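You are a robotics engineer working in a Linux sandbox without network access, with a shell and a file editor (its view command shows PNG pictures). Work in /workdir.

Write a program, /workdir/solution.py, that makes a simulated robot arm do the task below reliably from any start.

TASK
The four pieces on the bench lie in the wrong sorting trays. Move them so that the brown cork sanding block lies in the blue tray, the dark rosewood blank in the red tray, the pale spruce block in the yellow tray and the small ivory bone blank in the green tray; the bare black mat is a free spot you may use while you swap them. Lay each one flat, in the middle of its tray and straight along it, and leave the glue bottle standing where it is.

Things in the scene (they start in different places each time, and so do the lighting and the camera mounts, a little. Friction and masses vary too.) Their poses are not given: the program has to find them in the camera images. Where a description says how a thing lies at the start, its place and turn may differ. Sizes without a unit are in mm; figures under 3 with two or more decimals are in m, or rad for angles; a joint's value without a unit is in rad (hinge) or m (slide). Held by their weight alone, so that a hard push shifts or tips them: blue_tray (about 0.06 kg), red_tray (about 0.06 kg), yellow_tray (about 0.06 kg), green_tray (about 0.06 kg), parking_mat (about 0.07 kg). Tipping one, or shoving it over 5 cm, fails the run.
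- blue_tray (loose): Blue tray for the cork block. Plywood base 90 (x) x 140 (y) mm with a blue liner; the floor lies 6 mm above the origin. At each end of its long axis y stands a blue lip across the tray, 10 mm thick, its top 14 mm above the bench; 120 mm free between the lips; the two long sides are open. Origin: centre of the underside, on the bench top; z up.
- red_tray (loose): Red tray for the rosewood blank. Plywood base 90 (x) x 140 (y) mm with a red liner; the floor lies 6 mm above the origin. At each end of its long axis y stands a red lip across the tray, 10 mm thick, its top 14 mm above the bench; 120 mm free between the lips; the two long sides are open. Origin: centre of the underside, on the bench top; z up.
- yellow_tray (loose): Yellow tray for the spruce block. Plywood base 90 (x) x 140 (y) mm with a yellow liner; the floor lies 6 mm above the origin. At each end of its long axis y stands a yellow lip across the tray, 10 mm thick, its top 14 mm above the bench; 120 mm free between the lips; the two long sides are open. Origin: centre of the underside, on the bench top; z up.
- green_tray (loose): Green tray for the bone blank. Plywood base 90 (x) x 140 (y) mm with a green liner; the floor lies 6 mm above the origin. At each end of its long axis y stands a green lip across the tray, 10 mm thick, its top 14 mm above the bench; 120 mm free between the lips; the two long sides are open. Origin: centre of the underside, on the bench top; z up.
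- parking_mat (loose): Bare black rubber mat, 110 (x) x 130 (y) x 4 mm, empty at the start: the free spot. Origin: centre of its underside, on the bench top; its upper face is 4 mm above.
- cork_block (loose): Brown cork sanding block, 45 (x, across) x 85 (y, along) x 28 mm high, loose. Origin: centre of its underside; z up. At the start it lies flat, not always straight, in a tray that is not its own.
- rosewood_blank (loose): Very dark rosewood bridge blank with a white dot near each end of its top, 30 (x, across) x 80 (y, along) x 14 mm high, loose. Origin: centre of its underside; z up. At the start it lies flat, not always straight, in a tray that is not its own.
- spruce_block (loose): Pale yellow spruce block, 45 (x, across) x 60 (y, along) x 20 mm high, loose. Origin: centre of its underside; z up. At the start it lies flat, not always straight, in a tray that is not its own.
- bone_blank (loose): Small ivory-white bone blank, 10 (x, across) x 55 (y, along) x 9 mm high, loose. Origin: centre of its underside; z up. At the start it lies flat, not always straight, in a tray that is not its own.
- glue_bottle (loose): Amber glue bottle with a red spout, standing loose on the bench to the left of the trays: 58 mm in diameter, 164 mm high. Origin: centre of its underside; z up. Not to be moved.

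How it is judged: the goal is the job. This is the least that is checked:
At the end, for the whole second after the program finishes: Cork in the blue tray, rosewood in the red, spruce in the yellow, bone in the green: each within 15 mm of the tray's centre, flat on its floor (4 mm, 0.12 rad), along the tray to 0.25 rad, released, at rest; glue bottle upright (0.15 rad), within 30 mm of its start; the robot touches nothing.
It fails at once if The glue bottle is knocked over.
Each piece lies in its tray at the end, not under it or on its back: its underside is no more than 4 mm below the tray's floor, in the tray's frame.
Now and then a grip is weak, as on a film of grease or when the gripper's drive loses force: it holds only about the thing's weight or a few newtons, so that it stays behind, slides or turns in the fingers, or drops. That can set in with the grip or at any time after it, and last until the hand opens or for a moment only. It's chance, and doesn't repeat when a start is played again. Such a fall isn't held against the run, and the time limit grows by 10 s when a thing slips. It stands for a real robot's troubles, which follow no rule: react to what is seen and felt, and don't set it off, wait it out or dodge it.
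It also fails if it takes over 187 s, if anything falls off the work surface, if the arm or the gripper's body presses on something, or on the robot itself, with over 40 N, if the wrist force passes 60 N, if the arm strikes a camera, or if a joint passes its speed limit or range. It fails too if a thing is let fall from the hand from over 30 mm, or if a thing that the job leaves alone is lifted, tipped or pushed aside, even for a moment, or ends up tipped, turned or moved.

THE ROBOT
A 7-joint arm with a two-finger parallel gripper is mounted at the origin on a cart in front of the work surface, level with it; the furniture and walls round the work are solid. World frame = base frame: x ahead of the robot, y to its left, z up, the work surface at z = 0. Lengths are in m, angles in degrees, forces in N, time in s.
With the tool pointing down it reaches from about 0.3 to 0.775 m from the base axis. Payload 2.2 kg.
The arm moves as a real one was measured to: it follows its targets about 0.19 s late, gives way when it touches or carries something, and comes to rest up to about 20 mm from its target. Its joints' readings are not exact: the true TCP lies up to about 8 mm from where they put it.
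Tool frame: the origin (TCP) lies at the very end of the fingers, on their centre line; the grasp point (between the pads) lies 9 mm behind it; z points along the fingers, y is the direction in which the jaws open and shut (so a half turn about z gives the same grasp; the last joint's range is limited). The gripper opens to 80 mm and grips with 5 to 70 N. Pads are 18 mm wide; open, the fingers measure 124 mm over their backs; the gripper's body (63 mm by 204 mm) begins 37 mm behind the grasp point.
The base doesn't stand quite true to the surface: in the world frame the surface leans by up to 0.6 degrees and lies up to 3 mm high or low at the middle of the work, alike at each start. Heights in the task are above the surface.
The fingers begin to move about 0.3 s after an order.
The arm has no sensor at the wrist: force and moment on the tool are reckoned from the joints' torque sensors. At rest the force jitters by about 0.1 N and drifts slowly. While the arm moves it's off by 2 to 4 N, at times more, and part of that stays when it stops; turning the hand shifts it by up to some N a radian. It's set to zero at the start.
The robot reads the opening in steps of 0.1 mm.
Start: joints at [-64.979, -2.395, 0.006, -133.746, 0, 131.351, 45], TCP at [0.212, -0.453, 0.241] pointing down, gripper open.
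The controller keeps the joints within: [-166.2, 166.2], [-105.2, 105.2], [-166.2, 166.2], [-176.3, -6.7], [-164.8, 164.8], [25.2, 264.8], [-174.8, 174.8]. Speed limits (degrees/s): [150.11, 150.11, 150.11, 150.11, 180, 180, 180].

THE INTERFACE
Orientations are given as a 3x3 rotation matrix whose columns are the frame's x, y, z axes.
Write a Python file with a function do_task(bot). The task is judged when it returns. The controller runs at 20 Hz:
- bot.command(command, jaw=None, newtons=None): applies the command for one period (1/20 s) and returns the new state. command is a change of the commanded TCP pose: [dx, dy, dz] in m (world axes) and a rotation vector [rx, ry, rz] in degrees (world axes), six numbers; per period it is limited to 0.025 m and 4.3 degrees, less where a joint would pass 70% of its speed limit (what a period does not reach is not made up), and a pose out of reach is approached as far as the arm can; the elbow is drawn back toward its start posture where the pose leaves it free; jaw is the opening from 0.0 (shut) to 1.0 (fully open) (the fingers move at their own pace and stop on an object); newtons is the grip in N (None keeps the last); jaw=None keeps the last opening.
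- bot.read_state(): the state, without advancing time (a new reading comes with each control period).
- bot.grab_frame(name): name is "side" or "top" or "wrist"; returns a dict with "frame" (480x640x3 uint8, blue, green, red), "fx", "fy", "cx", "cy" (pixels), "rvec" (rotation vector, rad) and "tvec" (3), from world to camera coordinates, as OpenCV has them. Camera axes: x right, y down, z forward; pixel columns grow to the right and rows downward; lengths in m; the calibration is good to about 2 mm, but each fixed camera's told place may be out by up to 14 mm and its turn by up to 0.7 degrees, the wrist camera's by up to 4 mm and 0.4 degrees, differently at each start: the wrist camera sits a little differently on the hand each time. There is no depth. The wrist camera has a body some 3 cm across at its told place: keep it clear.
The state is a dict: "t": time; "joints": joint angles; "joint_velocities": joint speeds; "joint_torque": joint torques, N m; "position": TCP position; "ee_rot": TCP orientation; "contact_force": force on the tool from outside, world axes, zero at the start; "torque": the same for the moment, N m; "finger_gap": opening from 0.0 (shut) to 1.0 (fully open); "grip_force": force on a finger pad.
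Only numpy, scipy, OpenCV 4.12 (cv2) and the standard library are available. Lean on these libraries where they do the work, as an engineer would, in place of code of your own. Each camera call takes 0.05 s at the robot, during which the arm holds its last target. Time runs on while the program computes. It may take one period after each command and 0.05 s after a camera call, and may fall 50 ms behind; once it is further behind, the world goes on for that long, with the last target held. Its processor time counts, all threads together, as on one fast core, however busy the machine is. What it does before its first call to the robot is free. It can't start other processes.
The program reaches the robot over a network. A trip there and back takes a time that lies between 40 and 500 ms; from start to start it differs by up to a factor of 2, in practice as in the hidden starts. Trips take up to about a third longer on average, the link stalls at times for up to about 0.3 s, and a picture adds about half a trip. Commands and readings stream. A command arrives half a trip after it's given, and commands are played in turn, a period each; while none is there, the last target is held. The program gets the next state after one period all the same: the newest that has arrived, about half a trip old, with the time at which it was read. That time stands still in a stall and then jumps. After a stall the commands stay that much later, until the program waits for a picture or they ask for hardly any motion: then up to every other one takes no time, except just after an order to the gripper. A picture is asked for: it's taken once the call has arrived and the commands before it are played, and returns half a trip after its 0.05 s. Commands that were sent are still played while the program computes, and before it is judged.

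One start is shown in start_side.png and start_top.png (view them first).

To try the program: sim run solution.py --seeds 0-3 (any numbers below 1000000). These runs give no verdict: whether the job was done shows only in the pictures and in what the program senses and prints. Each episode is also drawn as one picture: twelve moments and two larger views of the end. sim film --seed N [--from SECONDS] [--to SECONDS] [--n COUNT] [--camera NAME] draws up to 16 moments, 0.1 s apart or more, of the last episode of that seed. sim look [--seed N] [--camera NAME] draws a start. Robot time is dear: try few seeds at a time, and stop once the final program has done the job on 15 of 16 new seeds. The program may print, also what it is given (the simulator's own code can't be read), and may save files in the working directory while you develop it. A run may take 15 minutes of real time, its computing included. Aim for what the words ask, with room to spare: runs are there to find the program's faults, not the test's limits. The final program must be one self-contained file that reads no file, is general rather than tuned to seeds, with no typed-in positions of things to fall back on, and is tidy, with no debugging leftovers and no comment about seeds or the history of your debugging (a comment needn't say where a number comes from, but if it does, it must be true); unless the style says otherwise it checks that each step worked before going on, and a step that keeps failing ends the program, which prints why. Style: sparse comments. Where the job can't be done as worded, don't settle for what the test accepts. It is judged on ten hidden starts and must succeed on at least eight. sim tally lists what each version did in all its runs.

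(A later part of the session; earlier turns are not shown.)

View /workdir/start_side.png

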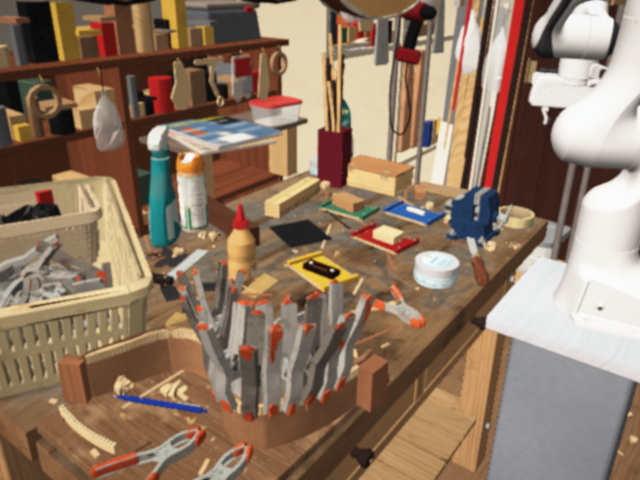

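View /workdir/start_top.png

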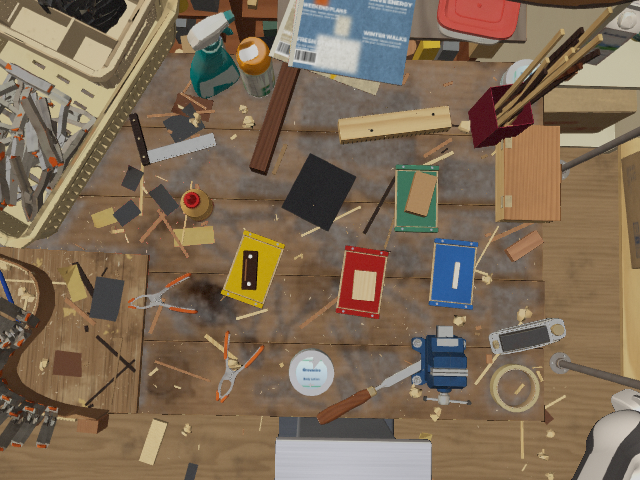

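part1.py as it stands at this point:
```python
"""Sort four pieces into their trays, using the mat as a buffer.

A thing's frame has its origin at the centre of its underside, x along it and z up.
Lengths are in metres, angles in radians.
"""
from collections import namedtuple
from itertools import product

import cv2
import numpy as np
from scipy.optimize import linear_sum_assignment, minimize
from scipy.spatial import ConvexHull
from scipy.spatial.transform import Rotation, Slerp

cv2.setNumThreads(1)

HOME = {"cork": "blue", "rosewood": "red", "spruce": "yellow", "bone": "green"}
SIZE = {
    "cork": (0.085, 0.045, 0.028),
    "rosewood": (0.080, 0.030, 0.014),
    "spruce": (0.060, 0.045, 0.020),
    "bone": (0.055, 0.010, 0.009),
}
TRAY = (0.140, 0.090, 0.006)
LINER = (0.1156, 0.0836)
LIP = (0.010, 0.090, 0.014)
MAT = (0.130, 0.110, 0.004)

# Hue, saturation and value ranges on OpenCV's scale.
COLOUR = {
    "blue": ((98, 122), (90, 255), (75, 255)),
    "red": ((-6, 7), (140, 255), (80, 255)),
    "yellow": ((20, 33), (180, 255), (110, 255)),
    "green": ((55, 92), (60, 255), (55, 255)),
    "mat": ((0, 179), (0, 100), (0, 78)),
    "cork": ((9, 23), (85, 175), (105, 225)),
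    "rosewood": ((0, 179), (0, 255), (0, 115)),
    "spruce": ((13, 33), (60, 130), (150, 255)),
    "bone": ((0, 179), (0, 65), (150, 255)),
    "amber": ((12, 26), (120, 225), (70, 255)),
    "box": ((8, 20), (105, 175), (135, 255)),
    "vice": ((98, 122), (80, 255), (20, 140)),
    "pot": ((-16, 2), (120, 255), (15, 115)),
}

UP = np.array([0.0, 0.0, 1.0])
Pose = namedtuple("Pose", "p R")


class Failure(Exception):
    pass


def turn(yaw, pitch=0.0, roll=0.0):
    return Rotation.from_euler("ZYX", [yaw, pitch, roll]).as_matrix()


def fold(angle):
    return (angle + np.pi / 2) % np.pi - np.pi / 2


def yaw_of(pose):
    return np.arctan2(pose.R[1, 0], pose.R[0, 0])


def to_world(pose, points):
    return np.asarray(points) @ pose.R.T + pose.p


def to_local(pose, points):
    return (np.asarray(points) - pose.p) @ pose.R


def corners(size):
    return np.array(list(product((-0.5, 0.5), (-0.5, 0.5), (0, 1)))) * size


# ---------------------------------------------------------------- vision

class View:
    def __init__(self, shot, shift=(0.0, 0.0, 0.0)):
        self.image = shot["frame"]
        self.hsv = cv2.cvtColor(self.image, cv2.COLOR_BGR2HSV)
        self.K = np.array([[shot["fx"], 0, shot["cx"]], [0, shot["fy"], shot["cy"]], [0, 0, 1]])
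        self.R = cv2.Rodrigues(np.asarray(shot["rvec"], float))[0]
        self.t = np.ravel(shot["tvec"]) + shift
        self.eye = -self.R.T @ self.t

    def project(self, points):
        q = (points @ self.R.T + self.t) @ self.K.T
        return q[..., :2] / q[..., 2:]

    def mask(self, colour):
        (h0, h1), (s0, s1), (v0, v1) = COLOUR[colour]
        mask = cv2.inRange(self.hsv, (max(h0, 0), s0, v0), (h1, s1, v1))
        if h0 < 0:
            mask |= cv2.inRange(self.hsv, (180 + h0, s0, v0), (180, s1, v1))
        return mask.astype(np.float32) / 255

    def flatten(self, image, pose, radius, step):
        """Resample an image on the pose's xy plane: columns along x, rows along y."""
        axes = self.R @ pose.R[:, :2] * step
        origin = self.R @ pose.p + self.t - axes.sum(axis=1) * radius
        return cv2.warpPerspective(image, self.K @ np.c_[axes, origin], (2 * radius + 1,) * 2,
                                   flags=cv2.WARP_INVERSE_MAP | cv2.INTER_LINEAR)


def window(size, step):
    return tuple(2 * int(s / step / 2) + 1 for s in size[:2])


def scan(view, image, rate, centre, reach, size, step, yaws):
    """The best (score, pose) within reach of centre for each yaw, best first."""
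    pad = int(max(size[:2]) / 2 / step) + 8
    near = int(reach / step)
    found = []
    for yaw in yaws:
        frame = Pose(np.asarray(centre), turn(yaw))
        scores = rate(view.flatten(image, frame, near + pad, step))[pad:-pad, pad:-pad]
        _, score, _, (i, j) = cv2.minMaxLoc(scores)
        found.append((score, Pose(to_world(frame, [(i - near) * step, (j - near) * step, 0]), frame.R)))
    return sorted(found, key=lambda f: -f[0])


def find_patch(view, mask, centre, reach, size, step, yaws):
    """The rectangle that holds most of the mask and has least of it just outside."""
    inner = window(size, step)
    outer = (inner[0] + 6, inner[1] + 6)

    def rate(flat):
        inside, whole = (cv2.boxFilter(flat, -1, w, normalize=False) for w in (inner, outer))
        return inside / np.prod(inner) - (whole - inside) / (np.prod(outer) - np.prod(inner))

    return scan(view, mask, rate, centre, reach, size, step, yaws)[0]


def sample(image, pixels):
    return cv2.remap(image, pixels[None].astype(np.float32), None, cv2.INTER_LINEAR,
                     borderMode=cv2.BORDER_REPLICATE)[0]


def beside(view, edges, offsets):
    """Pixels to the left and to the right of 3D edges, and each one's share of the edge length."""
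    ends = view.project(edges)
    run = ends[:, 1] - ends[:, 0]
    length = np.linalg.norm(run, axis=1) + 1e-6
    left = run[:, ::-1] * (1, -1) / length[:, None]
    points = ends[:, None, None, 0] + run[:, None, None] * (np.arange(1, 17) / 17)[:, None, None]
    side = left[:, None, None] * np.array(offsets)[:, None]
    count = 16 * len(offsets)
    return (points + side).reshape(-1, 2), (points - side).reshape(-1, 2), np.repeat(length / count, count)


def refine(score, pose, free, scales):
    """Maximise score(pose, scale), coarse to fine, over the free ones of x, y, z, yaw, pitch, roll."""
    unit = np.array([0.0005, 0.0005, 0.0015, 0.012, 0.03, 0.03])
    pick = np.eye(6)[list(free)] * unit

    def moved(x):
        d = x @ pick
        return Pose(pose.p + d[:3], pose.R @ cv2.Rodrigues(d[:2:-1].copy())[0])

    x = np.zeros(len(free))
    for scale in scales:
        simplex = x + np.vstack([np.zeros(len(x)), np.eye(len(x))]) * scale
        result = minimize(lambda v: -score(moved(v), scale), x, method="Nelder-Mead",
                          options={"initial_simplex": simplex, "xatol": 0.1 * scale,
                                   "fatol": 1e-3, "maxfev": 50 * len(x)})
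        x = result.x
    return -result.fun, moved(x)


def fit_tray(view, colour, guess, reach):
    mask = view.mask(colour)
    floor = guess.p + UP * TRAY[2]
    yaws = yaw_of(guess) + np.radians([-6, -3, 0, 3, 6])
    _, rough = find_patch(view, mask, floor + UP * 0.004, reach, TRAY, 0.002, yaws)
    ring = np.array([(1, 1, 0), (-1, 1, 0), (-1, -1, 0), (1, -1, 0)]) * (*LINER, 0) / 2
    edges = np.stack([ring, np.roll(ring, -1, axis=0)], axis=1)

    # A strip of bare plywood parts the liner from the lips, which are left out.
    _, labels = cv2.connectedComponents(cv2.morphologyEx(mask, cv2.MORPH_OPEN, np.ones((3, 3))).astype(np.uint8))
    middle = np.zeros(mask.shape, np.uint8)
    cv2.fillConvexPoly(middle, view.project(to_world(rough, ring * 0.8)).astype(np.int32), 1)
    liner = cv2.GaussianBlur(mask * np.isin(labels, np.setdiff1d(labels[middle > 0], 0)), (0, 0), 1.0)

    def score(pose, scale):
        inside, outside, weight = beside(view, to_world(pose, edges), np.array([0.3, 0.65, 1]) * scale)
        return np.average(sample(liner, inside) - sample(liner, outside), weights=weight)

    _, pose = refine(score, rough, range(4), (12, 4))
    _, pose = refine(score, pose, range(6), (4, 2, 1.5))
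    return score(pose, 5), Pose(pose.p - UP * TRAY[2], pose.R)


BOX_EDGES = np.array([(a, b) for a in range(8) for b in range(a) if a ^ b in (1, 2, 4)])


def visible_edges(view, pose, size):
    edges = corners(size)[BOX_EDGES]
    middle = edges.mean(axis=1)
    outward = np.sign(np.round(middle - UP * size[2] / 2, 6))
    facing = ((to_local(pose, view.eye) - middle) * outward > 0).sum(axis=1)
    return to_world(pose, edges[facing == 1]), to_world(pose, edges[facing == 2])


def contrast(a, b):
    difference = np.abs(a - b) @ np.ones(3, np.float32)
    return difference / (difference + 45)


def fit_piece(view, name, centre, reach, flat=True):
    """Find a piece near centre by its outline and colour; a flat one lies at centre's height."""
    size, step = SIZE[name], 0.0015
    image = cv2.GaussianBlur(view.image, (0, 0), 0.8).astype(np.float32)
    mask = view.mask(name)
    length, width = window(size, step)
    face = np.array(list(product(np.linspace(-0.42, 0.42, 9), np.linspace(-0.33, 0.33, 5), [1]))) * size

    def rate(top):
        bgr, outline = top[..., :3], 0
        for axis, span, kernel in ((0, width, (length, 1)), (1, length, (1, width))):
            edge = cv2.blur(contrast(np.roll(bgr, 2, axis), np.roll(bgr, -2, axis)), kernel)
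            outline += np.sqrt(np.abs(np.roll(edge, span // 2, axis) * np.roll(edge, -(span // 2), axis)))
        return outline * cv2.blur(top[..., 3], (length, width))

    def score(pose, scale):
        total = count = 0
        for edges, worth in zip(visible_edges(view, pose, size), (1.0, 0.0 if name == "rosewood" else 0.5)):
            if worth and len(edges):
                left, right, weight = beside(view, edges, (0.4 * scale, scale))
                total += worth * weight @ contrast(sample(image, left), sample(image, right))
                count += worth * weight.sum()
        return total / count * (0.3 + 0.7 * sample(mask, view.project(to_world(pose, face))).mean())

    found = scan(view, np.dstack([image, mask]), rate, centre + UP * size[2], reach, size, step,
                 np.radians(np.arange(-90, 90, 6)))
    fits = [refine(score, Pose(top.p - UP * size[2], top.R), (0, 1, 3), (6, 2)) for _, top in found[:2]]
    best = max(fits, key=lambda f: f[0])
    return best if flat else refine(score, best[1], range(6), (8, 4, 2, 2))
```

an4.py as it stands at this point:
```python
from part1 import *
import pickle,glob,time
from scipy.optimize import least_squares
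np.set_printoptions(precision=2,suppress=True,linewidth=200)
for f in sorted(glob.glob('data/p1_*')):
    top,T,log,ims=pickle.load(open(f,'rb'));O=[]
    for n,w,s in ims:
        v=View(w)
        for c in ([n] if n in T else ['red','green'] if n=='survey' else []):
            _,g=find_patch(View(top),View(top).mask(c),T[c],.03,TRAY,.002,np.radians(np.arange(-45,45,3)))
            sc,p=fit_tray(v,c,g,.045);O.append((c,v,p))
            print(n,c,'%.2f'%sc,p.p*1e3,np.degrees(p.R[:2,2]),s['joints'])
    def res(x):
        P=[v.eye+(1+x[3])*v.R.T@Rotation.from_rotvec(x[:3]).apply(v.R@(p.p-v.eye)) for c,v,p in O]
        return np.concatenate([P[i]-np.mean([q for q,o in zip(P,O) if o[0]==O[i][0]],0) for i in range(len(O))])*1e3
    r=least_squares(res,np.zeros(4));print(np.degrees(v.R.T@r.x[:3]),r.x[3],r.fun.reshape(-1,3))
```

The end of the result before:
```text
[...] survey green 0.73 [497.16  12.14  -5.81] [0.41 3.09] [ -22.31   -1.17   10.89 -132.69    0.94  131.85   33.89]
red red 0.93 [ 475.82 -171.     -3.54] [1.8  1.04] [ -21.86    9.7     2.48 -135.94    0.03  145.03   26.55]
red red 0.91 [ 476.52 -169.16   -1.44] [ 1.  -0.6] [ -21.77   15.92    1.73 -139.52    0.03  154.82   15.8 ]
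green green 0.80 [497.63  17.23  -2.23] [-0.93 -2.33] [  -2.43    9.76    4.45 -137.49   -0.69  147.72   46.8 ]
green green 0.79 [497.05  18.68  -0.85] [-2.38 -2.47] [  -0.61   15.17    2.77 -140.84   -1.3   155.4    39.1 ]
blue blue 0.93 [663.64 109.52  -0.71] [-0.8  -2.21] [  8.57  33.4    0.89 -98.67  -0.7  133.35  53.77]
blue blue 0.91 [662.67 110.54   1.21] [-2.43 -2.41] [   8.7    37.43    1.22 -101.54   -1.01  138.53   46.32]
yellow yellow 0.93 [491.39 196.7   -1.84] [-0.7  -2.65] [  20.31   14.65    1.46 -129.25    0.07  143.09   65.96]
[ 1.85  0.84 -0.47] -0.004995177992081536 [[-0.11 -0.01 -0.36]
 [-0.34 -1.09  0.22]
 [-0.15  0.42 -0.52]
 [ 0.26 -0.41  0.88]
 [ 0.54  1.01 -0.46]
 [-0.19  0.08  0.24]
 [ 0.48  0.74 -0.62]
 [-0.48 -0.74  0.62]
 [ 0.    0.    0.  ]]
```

```bash
cd /workdir; python3 - <<'E'
s=open('part1.py').read()
a=s.index("    _, pose = refine(score, rough, range(4), (12, 4))");b=s.index("BOX_EDGES =")
s=s[:a]+'''    _, pose = refine(score, rough, range(4), (12, 4, 2))
    for _ in range(3):
        pose = snap_to_edges(view, pose, edges, liner)
    return score(pose, 5), Pose(pose.p - UP * TRAY[2], pose.R)


'''+s[b:]
s=s.replace("def fit_tray(",'''def snap_to_edges(view, pose, edges, region):
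    """Fit all six degrees of freedom to the sub-pixel boundary of a region."""
    inside, outside, _ = beside(view, to_world(pose, edges), [2.0])
    image = view.image.astype(np.float32)
    profile = np.array([sample(image, inside + (outside - inside) * f) for f in np.linspace(0, 1, 17)])
    rise = np.einsum("spc,pc->sp", profile - profile[0], profile[-1] - profile[0])
    good = (sample(region, inside) - sample(region, outside) > 0.6) & (rise[-1] > 900)
    share = 1 - trapezoid(rise, dx=1 / 16, axis=0) / np.maximum(rise[-1], 1)
    normal = (outside - inside) / 4
    seen = inside + (outside - inside) * share[:, None]

    def moved(x):
        return Pose(pose.p + x[:3] / 20, pose.R @ cv2.Rodrigues(x[3:])[0])

    def miss(x):
        return ((beside(view, to_world(moved(x), edges), [0.0])[0] - seen) * normal).sum(axis=1) * good

    return moved(least_squares(miss, np.zeros(6), loss="cauchy", f_scale=0.4, max_nfev=15).x)


def fit_tray(''')
s=s.replace("from scipy.optimize import ","from scipy.integrate import trapezoid\nfrom scipy.optimize import least_squares, ")
open('part1.py','w').write(s)
E
for L in "0.116, 0.084" "0.115, 0.083" "0.114, 0.082"; do sed -i "s/^LINER.*/LINER = ($L)/" part1.py; echo $L; python3 an4.py | cut -c1-75 | grep -v '^ \['; done
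```

```text
0.116, 0.084
survey red 0.92 [ 477.85 -201.91   -0.46] [-0.25 -0.55] [ -22.28   -1.17   
survey green 0.93 [478.45 -57.54  -7.58] [2.51 2.25] [ -22.28   -1.17   10.
yellow yellow 0.81 [ 663.92 -209.55   -0.17] [-1.14 -3.06] [-18.61  33.53  
yellow yellow 0.74 [ 663.58 -208.01   -1.72] [-1.27  1.28] [ -18.77   37.47
red red 0.88 [ 476.28 -198.07   -3.11] [2.38 1.07] [ -18.9     9.39   -1.97
red red 0.75 [ 476.57 -195.74   -0.97] [1.91 0.8 ] [ -21.08   14.78   -0.65
green green 0.88 [479.35 -52.5   -3.11] [1.78 0.69] [  -8.52    5.64    3.8
green green 0.73 [479.07 -50.21  -1.17] [1.91 0.58] [  -7.16   11.23    2.4
blue blue 0.88 [475.83 244.38  -3.19] [1.21 1.54] [  22.14   12.33    6.62 
[ 2.11  0.76 -0.48] -0.008614753681891957 [[ 0.03  0.75  0.24]
survey red 0.93 [ 476.82 -175.65   -3.99] [1.02 0.26] [ -22.31   -1.17   10
survey green 0.73 [497.2   11.88  -5.14] [-0.12  3.4 ] [ -22.31   -1.17   1
red red 0.91 [ 475.85 -171.14   -3.69] [1.83 1.84] [ -21.86    9.7     2.48
red red 0.87 [ 476.42 -169.63   -1.68] [-0.48 -3.33] [ -21.77   15.92    1.
green green 0.79 [497.7   17.06  -2.57] [-2.21 -2.77] [  -2.43    9.76    4
green green 0.77 [497.27  18.55  -2.93] [-1.68 -0.24] [  -0.61   15.17    2
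blue blue 0.89 [663.67 109.26  -1.63] [ 1.24 -0.67] [  8.57  33.4    0.89 -
blue blue 0.84 [663.06 110.15   0.27] [ 0.95 -0.55] [   8.7    37.43    1.2
yellow yellow 0.91 [491.22 196.44  -3.19] [ 0.89 -1.26] [  20.31   14.65   
[ 1.57  0.68 -0.45] -0.00419388321082452 [[-0.47 -0.6  -1.57]
0.115, 0.083
survey red 0.92 [ 478.58 -200.74    2.61] [-0.5 -0.2] [ -22.28   -1.17   10
survey green 0.93 [479.28 -57.84  -3.75] [1.7  2.72] [ -22.28   -1.17   10.
yellow yellow 0.81 [ 664.33 -209.09    2.03] [-1.11 -2.51] [-18.61  33.53  
yellow yellow 0.78 [ 663.37 -207.33    2.42] [-1.31 -1.42] [ -18.77   37.47
red red 0.89 [ 476.73 -197.6    -0.75] [1.86 1.03] [ -18.9     9.39   -1.97
red red 0.77 [ 476.69 -195.18    0.58] [1.53 0.89] [ -21.08   14.78   -0.65
green green 0.89 [479.8  -52.06  -0.8 ] [1.35 0.68] [  -8.52    5.64    3.8
green green 0.75 [479.15 -49.69   0.44] [1.38 0.47] [  -7.16   11.23    2.4
blue blue 0.90 [476.2  244.7   -0.87] [0.87 1.2 ] [  22.14   12.33    6.62 
[ 2.09  0.82 -0.49] 0.0006651225196033708 [[-0.05  0.7   0.22]
survey red 0.93 [ 477.53 -174.72   -0.78] [0.51 0.62] [ -22.31   -1.17   10
survey green 0.73 [497.77  10.92  -1.78] [-0.31  3.13] [ -22.31   -1.17   1
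red red 0.92 [ 476.45 -170.86   -1.31] [1.5  1.58] [ -21.86    9.7     2.48
red red 0.88 [ 476.86 -168.86   -0.28] [1.18 1.33] [ -21.77   15.92    1.73
green green 0.79 [498.32  17.36  -0.19] [-2.16 -2.45] [  -2.43    9.76    4
green green 0.78 [497.6   18.96  -0.88] [-1.71 -0.33] [  -0.61   15.17    2
blue blue 0.91 [664.26 109.58   0.74] [ 0.73 -0.63] [  8.57  33.4    0.89 -
blue blue 0.86 [663.42 110.58   1.9 ] [ 0.54 -0.46] [   8.7    37.43    1.2
yellow yellow 0.92 [491.92 196.8   -0.74] [ 0.25 -1.33] [  20.31   14.65   
[ 1.66  0.68 -0.43] 0.00558869721285837 [[-0.51 -0.63 -1.61]
0.114, 0.082
survey red 0.92 [ 479.31 -199.65    5.41] [-0.61  0.29] [ -22.28   -1.17   
survey green 0.94 [480.09 -58.12  -0.09] [1.09 2.65] [ -22.28   -1.17   10.
yellow yellow 0.81 [ 664.73 -208.62    4.25] [-1.12 -1.95] [-18.61  33.53  
yellow yellow 0.78 [ 663.58 -206.79    3.99] [-1.32 -0.99] [ -18.77   37.47
red red 0.91 [ 477.18 -197.13    1.61] [1.26 0.85] [ -18.9     9.39   -1.97
red red 0.79 [ 476.8  -194.6     2.17] [1.01 0.83] [ -21.08   14.78   -0.65
green green 0.90 [480.25 -51.62   1.49] [0.97 0.7 ] [  -8.52    5.64    3.8
green green 0.78 [479.24 -49.17   2.06] [0.91 0.53] [  -7.16   11.23    2.4
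blue blue 0.91 [476.58 245.01   1.48] [0.52 0.87] [  22.14   12.33    6.62 
[ 2.05  0.86 -0.56] 0.010744761005590226 [[-0.15  0.55 -0.05]
survey red 0.92 [ 478.04 -174.01    1.26] [-0.11  1.95] [ -22.31   -1.17   
survey green 0.73 [498.34   9.95   1.6 ] [-0.68  2.95] [ -22.31   -1.17   1
red red 0.93 [ 477.04 -170.58    1.12] [1.11 1.45] [ -21.86    9.7     2.48
red red 0.90 [ 477.17 -168.48    1.4 ] [0.85 1.2 ] [ -21.77   15.92    1.73
green green 0.80 [498.93  17.66   2.14] [-2.06 -2.05] [  -2.43    9.76    4
green green 0.78 [497.93  19.36   1.1 ] [-1.7  -0.31] [  -0.61   15.17    2
blue blue 0.92 [664.86 109.9    3.16] [ 0.2  -0.55] [  8.57  33.4    0.89 -
blue blue 0.88 [663.79 111.02   3.52] [ 0.2  -0.32] [   8.7    37.43    1.2
yellow yellow 0.93 [492.63 197.18   1.91] [-0.56 -1.5 ] [  20.31   14.65   
[ 1.64  0.71 -0.44] 0.012652543671200406 [[-0.67 -0.69 -2.2 ]
```

```bash
cd /workdir; sed -i "s/^LINER.*/LINER = (0.116, 0.084)/" part1.py; cat > an5.py <<'E'
from part1 import *
import pickle,glob,time
np.set_printoptions(precision=2,suppress=True,linewidth=200)
C=[]
for f in sorted(glob.glob('data/p1_*')):
    top,T,log,ims=pickle.load(open(f,'rb'))
    for n,w,s in ims:
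        if n in T and s['position'][2]>.1:
            v=View(w);_,g=find_patch(View(top),View(top).mask(n),T[n],.03,TRAY,.002,np.radians(np.arange(-45,45,3)))
            sc,p=fit_tray(v,n,g,.045);row=[]
            for q in v.project(to_world(p,corners((*LINER,.006))[1::2])):
                u=q.round().astype(int);c=cv2.resize(v.image[u[1]-12:u[1]+13,u[0]-12:u[0]+13],None,fx=9,fy=9,interpolation=0)
                cv2.circle(c,tuple(((q-u+12.5)*9).astype(int).tolist()),2,(255,0,255),-1);row.append(c)
            C.append(np.vstack(row))
    # feature bundle on the bench plane
    sift=cv2.SIFT_create(contrastThreshold=.015);V=[View(w) for n,w,s in ims if n!='jaw'];M=np.zeros((480,640),np.uint8);M[:340]=1;M[:,270:530]=1
    Fe=[sift.detectAndCompute(v.image,M) for v in V];P=[]
    for i in range(len(V)):
        for j in range(i):
            m=[a for a,b in cv2.BFMatcher().knnMatch(Fe[i][1],Fe[j][1],k=2) if a.distance<.65*b.distance]
            if len(m)>25: P.append((i,j,np.array([Fe[i][0][a.queryIdx].pt for a in m])-.25,np.array([Fe[j][0][a.trainIdx].pt for a in m])-.25))
    def bp(v,u,x):
        n=(u-v.K[:2,2])/v.K[0,0];n=n*(1+x[3]+x[4]*(n**2).sum(1,keepdims=True))
        d=Rotation.from_rotvec(x[:3]).apply(np.c_[n,np.ones(len(n))]@v.R);N=np.array([x[5],x[6],1]);o=np.array([.55,0,x[7]])
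        return v.eye+d*((o-v.eye)@N/(d@N))[:,None]
    def res(x): return np.concatenate([(bp(V[i],a,x)-bp(V[j],b,x))[:,:2].ravel() for i,j,a,b in P])*1e3
    r=least_squares(res,np.zeros(8),loss='cauchy',f_scale=1);r=least_squares(res,r.x,loss='cauchy',f_scale=.3)
    print(len(r.fun),np.degrees(r.x[:3]),r.x[3:5]*100,np.degrees(r.x[5:7]),r.x[7]*1e3,np.median(abs(r.fun)))
cv2.imwrite('m.png',np.hstack(C))
E
python3 an5.py
```

View /workdir/m.png

```text
830 [ 2.51  0.76 -0.82] [-0.13  9.17] [-0.94  1.15] 9.13374105974754 0.8301571061863772
678 [ 2.03  0.67 -0.5 ] [ 1.8  -0.75] [-0.24  1.74] 3.3590780995847296 0.9311653310748319
```

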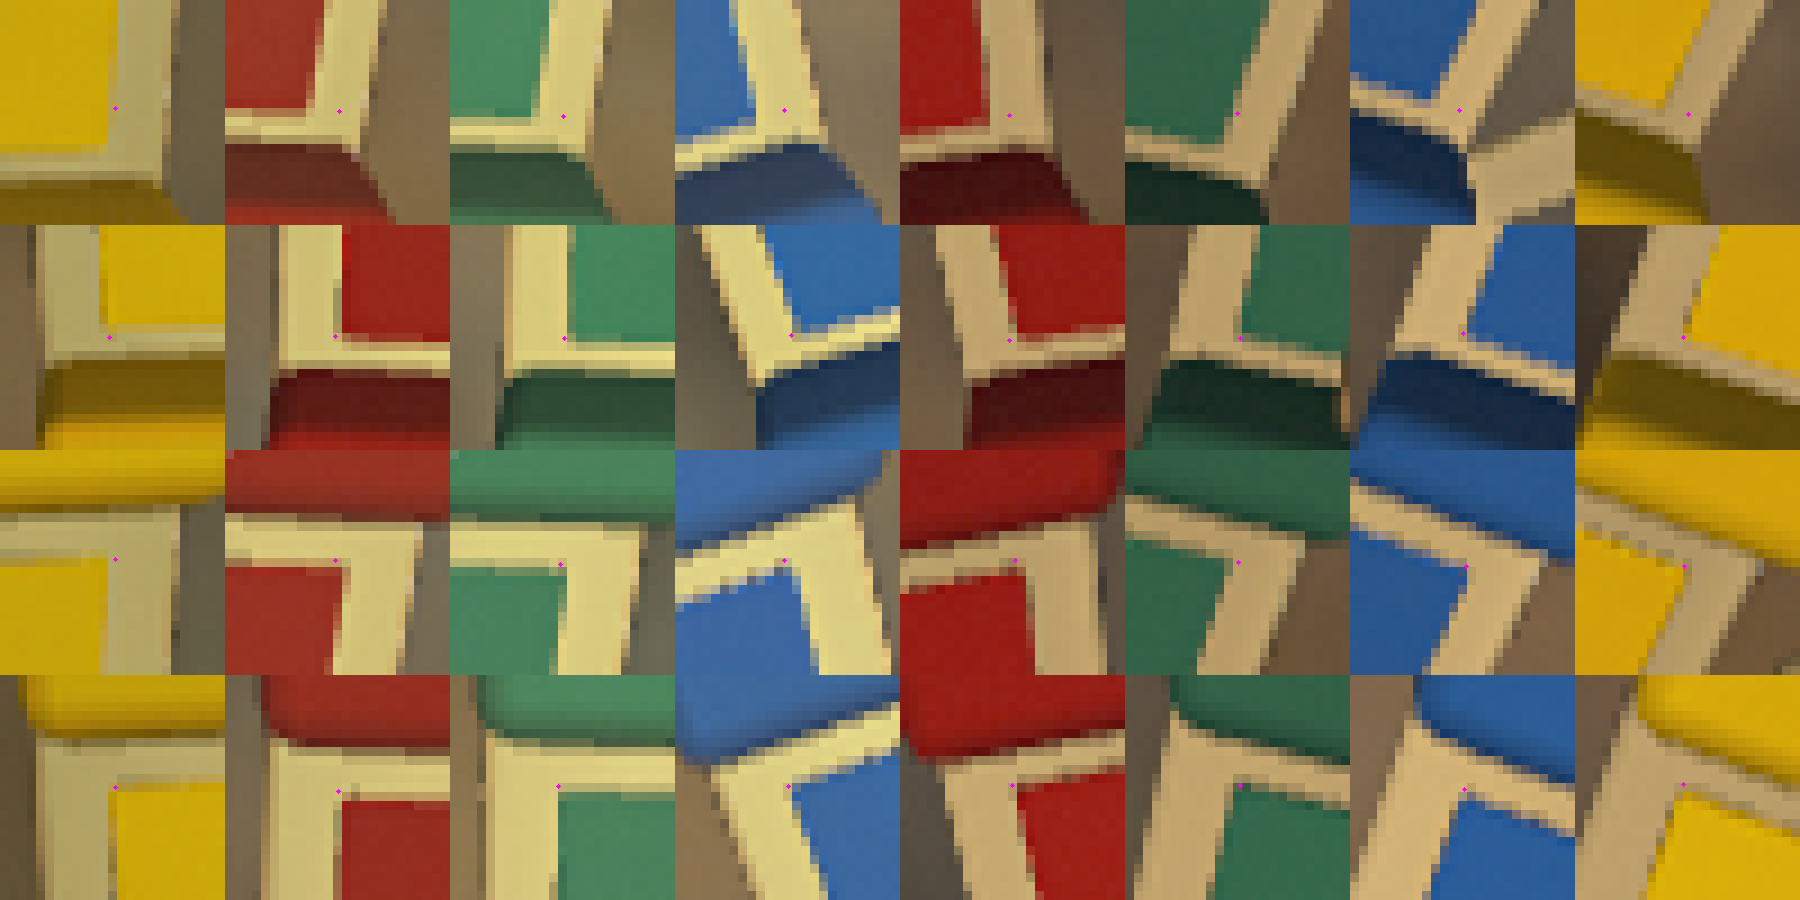

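```bash
cd /workdir; python3 - <<'E'
s=open('part1.py').read()
a=s.index("def snap_to_edges");b=s.index("BOX_EDGES =")
s=s[:a]+'''def fit_tray(view, colour, guess, reach):
    """The share of the liner's outline that fits the model, and the tray's pose."""
    mask = view.mask(colour)
    yaws = yaw_of(guess) + np.radians([-6, -3, 0, 3, 6])
    _, rough = find_patch(view, mask, guess.p + UP * TRAY[2], reach, TRAY, 0.002, yaws)

    # A strip of bare plywood parts the liner from the lips, which are left out.
    solid = cv2.morphologyEx(mask, cv2.MORPH_OPEN, np.ones((3, 3))).astype(np.uint8)
    half = np.array(LINER) / 2
    parts = [c[:, 0] for c in cv2.findContours(solid, cv2.RETR_EXTERNAL, cv2.CHAIN_APPROX_NONE)[0] if len(c) > 80]
    parts = [c for c in parts if (np.abs(view.on_plane(c, rough)[:, :2]) < half + 0.002).all(axis=1).mean() > 0.3
             or (np.abs(view.on_plane(c, rough)[:, :2].mean(axis=0)) < half * 0.9).all()]
    if not parts:
        return 0.0, guess
    outline = np.vstack(parts)

    def moved(x):
        return Pose(rough.p + x[:3] / 20, rough.R @ cv2.Rodrigues(x[3:])[0])

    def miss(x):
        pose = moved(x)
        gap = (np.abs(view.on_plane(outline, pose)[:, :2]) - half).max(axis=1)
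        return np.r_[gap * view.K[0, 0] / np.linalg.norm(view.eye - pose.p) + 0.5, x[3:5]]

    x = np.zeros(6)
    for pixels in (4.0, 1.5, 0.6):
        fit = least_squares(miss, x, loss="arctan", f_scale=pixels, max_nfev=25)
        x = fit.x
    pose = moved(x)
    perimeter = 2 * sum(LINER) * view.K[0, 0] / np.linalg.norm(view.eye - pose.p)
    return (np.abs(fit.fun) < 1).sum() / perimeter, Pose(pose.p - UP * TRAY[2], pose.R)


'''+s[b:]
s=s.replace('''(np.abs(view.on_plane(c, rough)[:, :2]) < half + 0.002).all(axis=1).mean() > 0.3
             or ''','')
s=s.replace("from scipy.integrate import trapezoid\n","")
s=s.replace("    def mask(self",'''    def on_plane(self, pixels, pose):
        """Where the pixels' rays meet the pose's xy plane, in the pose's frame."""
        rays = np.c_[pixels, np.ones(len(pixels))] @ np.linalg.inv(self.K).T @ self.R @ pose.R
        eye = to_local(pose, self.eye)
        return eye - rays * eye[2] / rays[:, 2:]

    def mask(self''')
open('part1.py','w').write(s)
E
for L in "0.115, 0.083" "0.116, 0.083" "0.116, 0.084"; do sed -i "s/^LINER.*/LINER = ($L)/" part1.py; echo $L; python3 an4.py | cut -c1-66 | grep -v '^ \['; done; python3 an5.py
```

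View /workdir/m.png

```text
0.115, 0.083
survey red 1.03 [ 478.34 -201.29    1.31] [-0.5 -0.3] [ -22.28   -
survey green 0.97 [478.97 -57.72  -5.17] [1.56 2.8 ] [ -22.28   -1
yellow yellow 0.73 [ 675.07 -207.63   19.12] [ -2.11 -15.82] [-18.
yellow yellow 0.85 [ 663.36 -207.3     2.32] [-1.35 -1.36] [ -18.7
red red 0.88 [ 476.47 -197.67   -0.46] [-1.26 -2.07] [ -18.9     9
red red 0.79 [ 476.13 -195.14    0.44] [-1.41 -1.47] [ -21.08   14
green green 0.87 [479.55 -52.31  -0.88] [-1.4  -2.74] [  -8.52    
green green 0.78 [478.59 -49.76   0.45] [-1.64 -2.26] [  -7.16   1
blue blue 0.82 [475.98 244.57  -1.76] [0.59 1.12] [  22.14   12.33
[ 1.76  1.39 -0.49] 0.003878168637891941 [[-0.98 -0.19 -0.45]
survey red 1.02 [ 478.   -174.64   -0.29] [ 0.89 -0.19] [ -22.31  
survey green 0.80 [497.59  11.43  -3.32] [-0.11  3.05] [ -22.31   
red red 0.86 [ 476.28 -170.67   -1.48] [1.38 0.81] [ -21.86    9.7
red red 0.82 [ 476.8  -168.98   -0.35] [0.93 0.98] [ -21.77   15.9
green green 0.72 [509.58  15.44  12.85] [ -4.73 -13.36] [  -2.43  
green green 0.63 [500.9   18.51 -20.4 ] [-18.37   2.58] [  -0.61  
blue blue 0.69 [675.15 107.08  16.55] [ -6.99 -13.03] [  8.57  33.
blue blue 0.74 [663.01 110.73   1.95] [-2.7  -1.93] [   8.7    37.
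yellow yellow 0.80 [491.94 196.88   0.19] [-2.42 -2.89] [  20.31  
[ 0.62  0.09 -3.1 ] 0.027774141320374448 [[ -1.97  -2.09  -2.53]
0.116, 0.083
survey red 1.03 [ 477.72 -201.98   -0.79] [-0.91  0.64] [ -22.28  
survey green 0.98 [478.51 -57.73  -6.07] [0.27 2.07] [ -22.28   -1
yellow yellow 0.74 [ 674.79 -207.84   16.87] [ -1.97 -14.49] [-18.
yellow yellow 0.86 [ 663.02 -207.38    1.42] [-1.34 -0.3 ] [ -18.7
red red 1.00 [ 475.97 -197.6    -1.89] [-0.35  0.17] [ -18.9     9
red red 0.84 [ 475.81 -195.2    -0.48] [-1.2  -0.41] [ -21.08   14
green green 0.98 [479.04 -52.19  -2.32] [-0.43 -0.23] [  -8.52    
green green 0.81 [478.25 -49.8   -0.54] [-1.52 -1.07] [  -7.16   1
blue blue 0.94 [475.45 244.51  -2.61] [-0.44  0.12] [  22.14   12.
[ 1.75  1.41 -0.55] 6.216645932655012e-06 [[-1.11 -0.43 -0.71]
survey red 1.02 [ 477.49 -174.98   -1.65] [-0.05  0.54] [ -22.31  
survey green 0.80 [497.07  11.86  -5.1 ] [-0.69  2.09] [ -22.31   
red red 0.95 [ 475.81 -170.9    -2.34] [0.29 1.2 ] [ -21.86    9.7
red red 0.58 [ 487.45 -168.01    8.44] [  1.2  -12.99] [ -21.77   
green green 0.77 [500.22  16.88   0.77] [-2.45 -4.12] [  -2.43    
green green 0.63 [500.46  18.61 -20.7 ] [-18.37   2.78] [  -0.61  
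blue blue 0.69 [674.72 107.07  15.15] [ -6.69 -12.27] [  8.57  33.
blue blue 0.77 [662.65 110.8    1.1 ] [-2.28 -1.04] [   8.7    37.
yellow yellow 0.89 [491.37 197.    -1.4 ] [-1.32 -1.34] [  20.31  
[ 0.86 -0.92 -0.77] 0.007838977118471433 [[ -1.88  -2.51  -4.88]
0.116, 0.084
survey red 1.03 [ 477.57 -202.45   -1.74] [-0.36 -0.67] [ -22.28  
survey green 0.96 [478.17 -57.43  -8.72] [2.03 3.18] [ -22.28   -1
yellow yellow 0.73 [ 674.76 -208.03   17.23] [ -2.09 -16.13] [-18.
yellow yellow 0.84 [ 663.15 -207.85    0.72] [-1.37 -1.74] [ -18.7
red red 0.86 [ 475.99 -198.12   -2.67] [-1.3 -2.6] [ -18.9     9.3
red red 0.78 [ 475.92 -195.68   -1.17] [-1.46 -1.85] [ -21.08   14
green green 0.84 [479.07 -52.73  -2.87] [-1.48 -3.56] [  -8.52    
green green 0.77 [478.4  -50.27  -1.17] [-1.66 -2.65] [  -7.16   1
blue blue 0.80 [475.62 244.24  -4.09] [0.96 1.37] [  22.14   12.33
[ 1.77  1.38 -0.45] -0.006414200133142902 [[-0.92 -0.11 -0.31]
survey red 1.02 [ 477.19 -175.62   -3.61] [ 1.23 -0.49] [ -22.31  
survey green 0.80 [497.02  12.37  -6.55] [0.09 3.42] [ -22.31   -1
red red 0.84 [ 475.67 -170.82   -3.82] [1.75 0.69] [ -21.86    9.7
red red 0.57 [ 487.57 -168.31    7.72] [  1.38 -13.99] [ -21.77   
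green green 0.77 [497.49  17.04  -3.22] [-2.16 -2.65] [  -2.43    
green green 0.63 [500.61  18.1  -22.66] [-18.35   2.72] [  -0.61  
blue blue 0.69 [674.66 106.83  14.86] [ -7.15 -13.46] [  8.57  33.
blue blue 0.73 [662.58 110.33   0.33] [-2.85 -2.25] [   8.7    37.
yellow yellow 0.79 [491.26 196.57  -1.98] [-2.6  -3.31] [  20.31  
[ 0.68 -0.95 -0.43] 0.0049198453543084445 [[ -1.74  -3.17  -5.06]
830 [ 2.51  0.76 -0.82] [-0.13  9.17] [-0.94  1.15] 9.13374105974754 0.8301571061863772
678 [ 2.03  0.67 -0.5 ] [ 1.8  -0.75] [-0.24  1.74] 3.3590780995847296 0.9311653310748319
```

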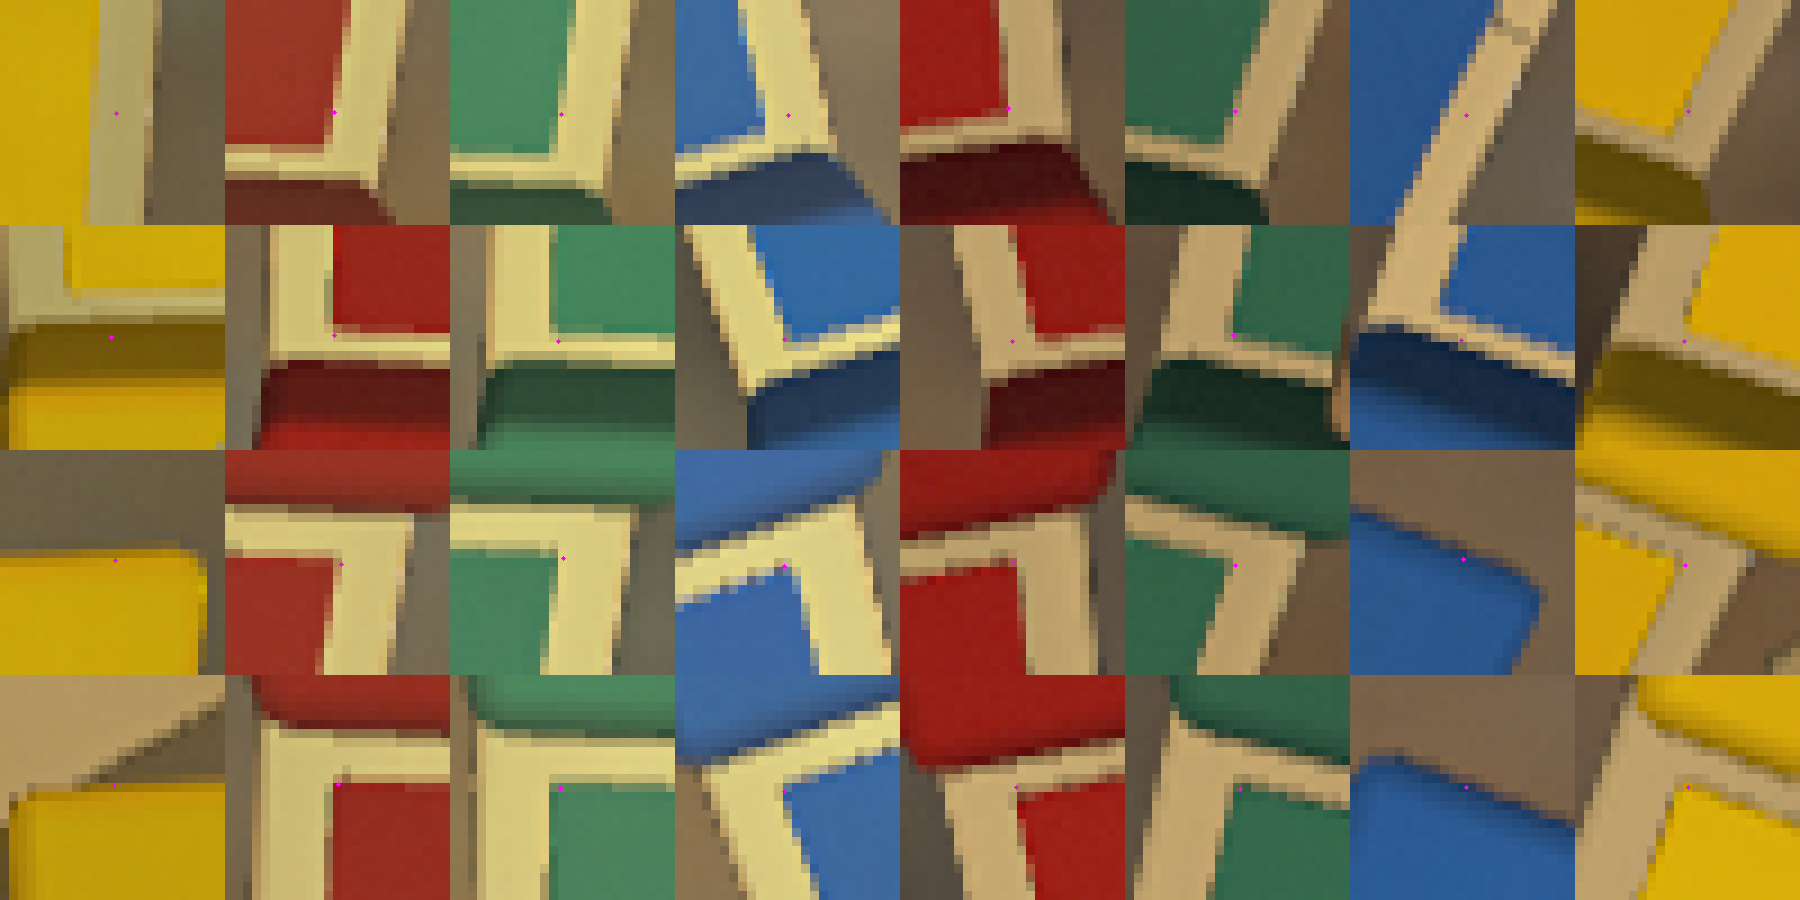

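```bash
cd /workdir; python3 - <<'E'
s=open('part1.py').read()
s=s.replace("_, rough = find_patch(view, mask, guess.p + UP * TRAY[2], reach, TRAY, 0.002, yaws)","""whole = cv2.morphologyEx(mask, cv2.MORPH_CLOSE, np.ones((11, 11)))
    _, rough = find_patch(view, whole, guess.p + UP * TRAY[2], reach, (TRAY[0], LINER[1]), 0.002, yaws)""")
s=s.replace("half * 0.9","half * (0.8, 1.0)")
s=s.replace("""    for pixels in (4.0, 1.5, 0.6):
        fit = least_squares(miss, x, loss="arctan", f_scale=pixels, max_nfev=25)""","""    for pixels, level in ((6.0, 300), (2.0, 100), (0.8, 1)):
        fit = least_squares(miss, x, args=(level,), loss="arctan", f_scale=pixels, max_nfev=25)""").replace("def miss(x):","def miss(x, level):").replace("+ 0.5, x[3:5]]","+ 0.5, level * x[3:5]]")
open('part1.py','w').write(s)
E
for L in "0.116, 0.0825" "0.116, 0.082" "0.116, 0.0815"; do sed -i "s/^LINER.*/LINER = ($L)/" part1.py; echo $L; python3 an4.py | cut -c1-66 | grep -v '^ \['; done
```

```text
0.116, 0.0825
survey red 1.03 [ 477.8 -201.7   -0.2] [-1.26  1.27] [ -22.28   -1
survey green 0.98 [478.71 -57.86  -4.6 ] [-0.68  1.7 ] [ -22.28   
yellow yellow 0.88 [ 663.79 -208.83    1.1 ] [-0.94  0.7 ] [-18.61
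yellow yellow 0.86 [ 662.95 -207.14    1.76] [-1.33  0.49] [ -18.7
red red 1.00 [ 475.98 -197.39   -1.21] [-0.86  0.82] [ -18.9     9
red red 0.91 [ 475.77 -194.96   -0.28] [-1.01  0.57] [ -21.08   14
green green 1.00 [479.04 -51.99  -1.63] [-0.93  0.45] [  -8.52    
green green 0.91 [478.2  -49.54  -0.35] [-1.26  0.05] [  -7.16   1
blue blue 0.95 [475.44 244.57  -1.67] [-1.29  0.05] [  22.14   12.
[ 2.02  1.01 -0.68] -0.005459398864199899 [[-0.33  0.29 -0.55]
survey red 1.01 [ 477.66 -174.63   -0.55] [-0.72  1.  ] [ -22.31  
survey green 0.80 [497.1   11.59  -4.32] [-1.13  1.45] [ -22.31   
red red 0.97 [ 475.9  -170.83   -1.31] [-0.5   1.14] [ -21.86    9
red red 1.00 [ 476.15 -168.83   -0.47] [-0.67  0.33] [ -21.77   15
green green 0.83 [497.64  17.73  -1.27] [-1.31  0.19] [  -2.43    
green green 0.78 [496.98  19.29  -0.22] [-1.5 -0.3] [  -0.61   15.
blue blue 0.91 [663.7  109.97   0.37] [-1.52  0.  ] [  8.57  33.4 
blue blue 0.85 [662.71 111.04   1.34] [-1.65 -0.18] [   8.7    37.
yellow yellow 0.91 [491.47 197.18  -0.82] [-1.45 -0.58] [  20.31  
[ 1.84  0.88 -0.53] 0.00016094797291583905 [[-0.21 -0.01 -1.01]
0.116, 0.082
survey red 1.03 [ 477.9  -201.39    0.45] [-1.63  1.9 ] [ -22.28  
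survey green 0.98 [478.94 -58.    -3.03] [-1.61  1.38] [ -22.28   
yellow yellow 0.88 [ 663.77 -208.59    1.83] [-1.26  1.58] [-18.61
yellow yellow 0.87 [ 662.88 -206.89    2.09] [-1.31  1.34] [ -18.7
red red 1.00 [ 476.01 -197.18   -0.43] [-1.47  1.36] [ -18.9     9
red red 0.92 [ 475.67 -194.75   -0.03] [-1.33  1.27] [ -21.08   14
green green 1.00 [479.07 -51.79  -0.81] [-1.58  0.95] [  -8.52    
green green 0.91 [478.08 -49.34  -0.08] [-1.6  0.8] [  -7.16   11.
blue blue 0.95 [475.44 244.64  -0.63] [-2.13 -0.06] [  22.14   12.
[ 1.98  1.   -0.73] -0.0008040197106713387 [[-0.42  0.08 -0.83]
survey red 1.01 [ 477.86 -174.26    0.67] [-1.43  1.39] [ -22.31  
survey green 0.80 [497.14  11.3   -3.47] [-1.59  0.8 ] [ -22.31   
red red 0.97 [ 476.03 -170.76   -0.2 ] [-1.28  1.07] [ -21.86    9
red red 1.00 [ 476.09 -168.7     0.16] [-1.3  0.5] [ -21.77   15.9
green green 0.82 [497.75  17.91  -0.39] [-1.77  0.75] [  -2.43    
green green 0.79 [496.97  19.52   0.23] [-1.63  0.34] [  -0.61   1
blue blue 0.91 [663.8  110.15   1.14] [-1.92  0.68] [  8.57  33.4 
blue blue 0.86 [662.73 111.26   1.7 ] [-1.79  0.46] [   8.7    37.
yellow yellow 0.91 [491.6  197.37  -0.09] [-1.77  0.08] [  20.31  
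[ 1.87  0.89 -0.54] 0.00358463393009238 [[-0.19  0.07 -1.08]
0.116, 0.0815
survey red 1.03 [ 478.01 -201.07    1.16] [-2.02  2.52] [ -22.28  
survey green 0.98 [479.19 -58.14  -1.4 ] [-2.52  1.12] [ -22.28   
yellow yellow 0.88 [ 663.75 -208.36    2.64] [-1.74  2.25] [-18.61
yellow yellow 0.86 [ 662.81 -206.63    2.45] [-1.34  2.18] [ -18.7
red red 1.00 [ 476.05 -196.97    0.41] [-2.11  1.84] [ -18.9     9
red red 0.91 [ 475.57 -194.53    0.25] [-1.63  2.  ] [ -21.08   14
green green 1.00 [479.1  -51.6    0.06] [-2.25  1.38] [  -8.52    
green green 0.90 [477.96 -49.13   0.22] [-1.97  1.52] [  -7.16   1
blue blue 0.94 [475.45 244.72   0.42] [-2.96 -0.18] [  22.14   12.
[ 1.93  1.   -0.79] 0.004064639353638124 [[-0.52 -0.13 -1.12]
survey red 1.01 [ 478.07 -173.87    1.95] [-2.15  1.75] [ -22.31  
survey green 0.80 [497.19  10.99  -2.55] [-2.09  0.17] [ -22.31   
red red 0.97 [ 476.16 -170.68    0.92] [-2.03  0.97] [ -21.86    9
red red 0.98 [ 476.04 -168.58    0.8 ] [-1.94  0.61] [ -21.77   15
green green 0.82 [497.86  18.09   0.53] [-2.27  1.25] [  -2.43    
green green 0.76 [496.96  19.77   0.7 ] [-1.5   1.08] [  -0.61   1
blue blue 0.91 [663.9  110.34   1.97] [-2.34  1.34] [  8.57  33.4 
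blue blue 0.85 [662.74 111.48   2.09] [-1.95  1.09] [   8.7    37.
yellow yellow 0.91 [491.74 197.57   0.69] [-2.14  0.7 ] [  20.31  
[ 1.89  0.9  -0.56] 0.007304259771777982 [[-0.17  0.15 -1.15]
```

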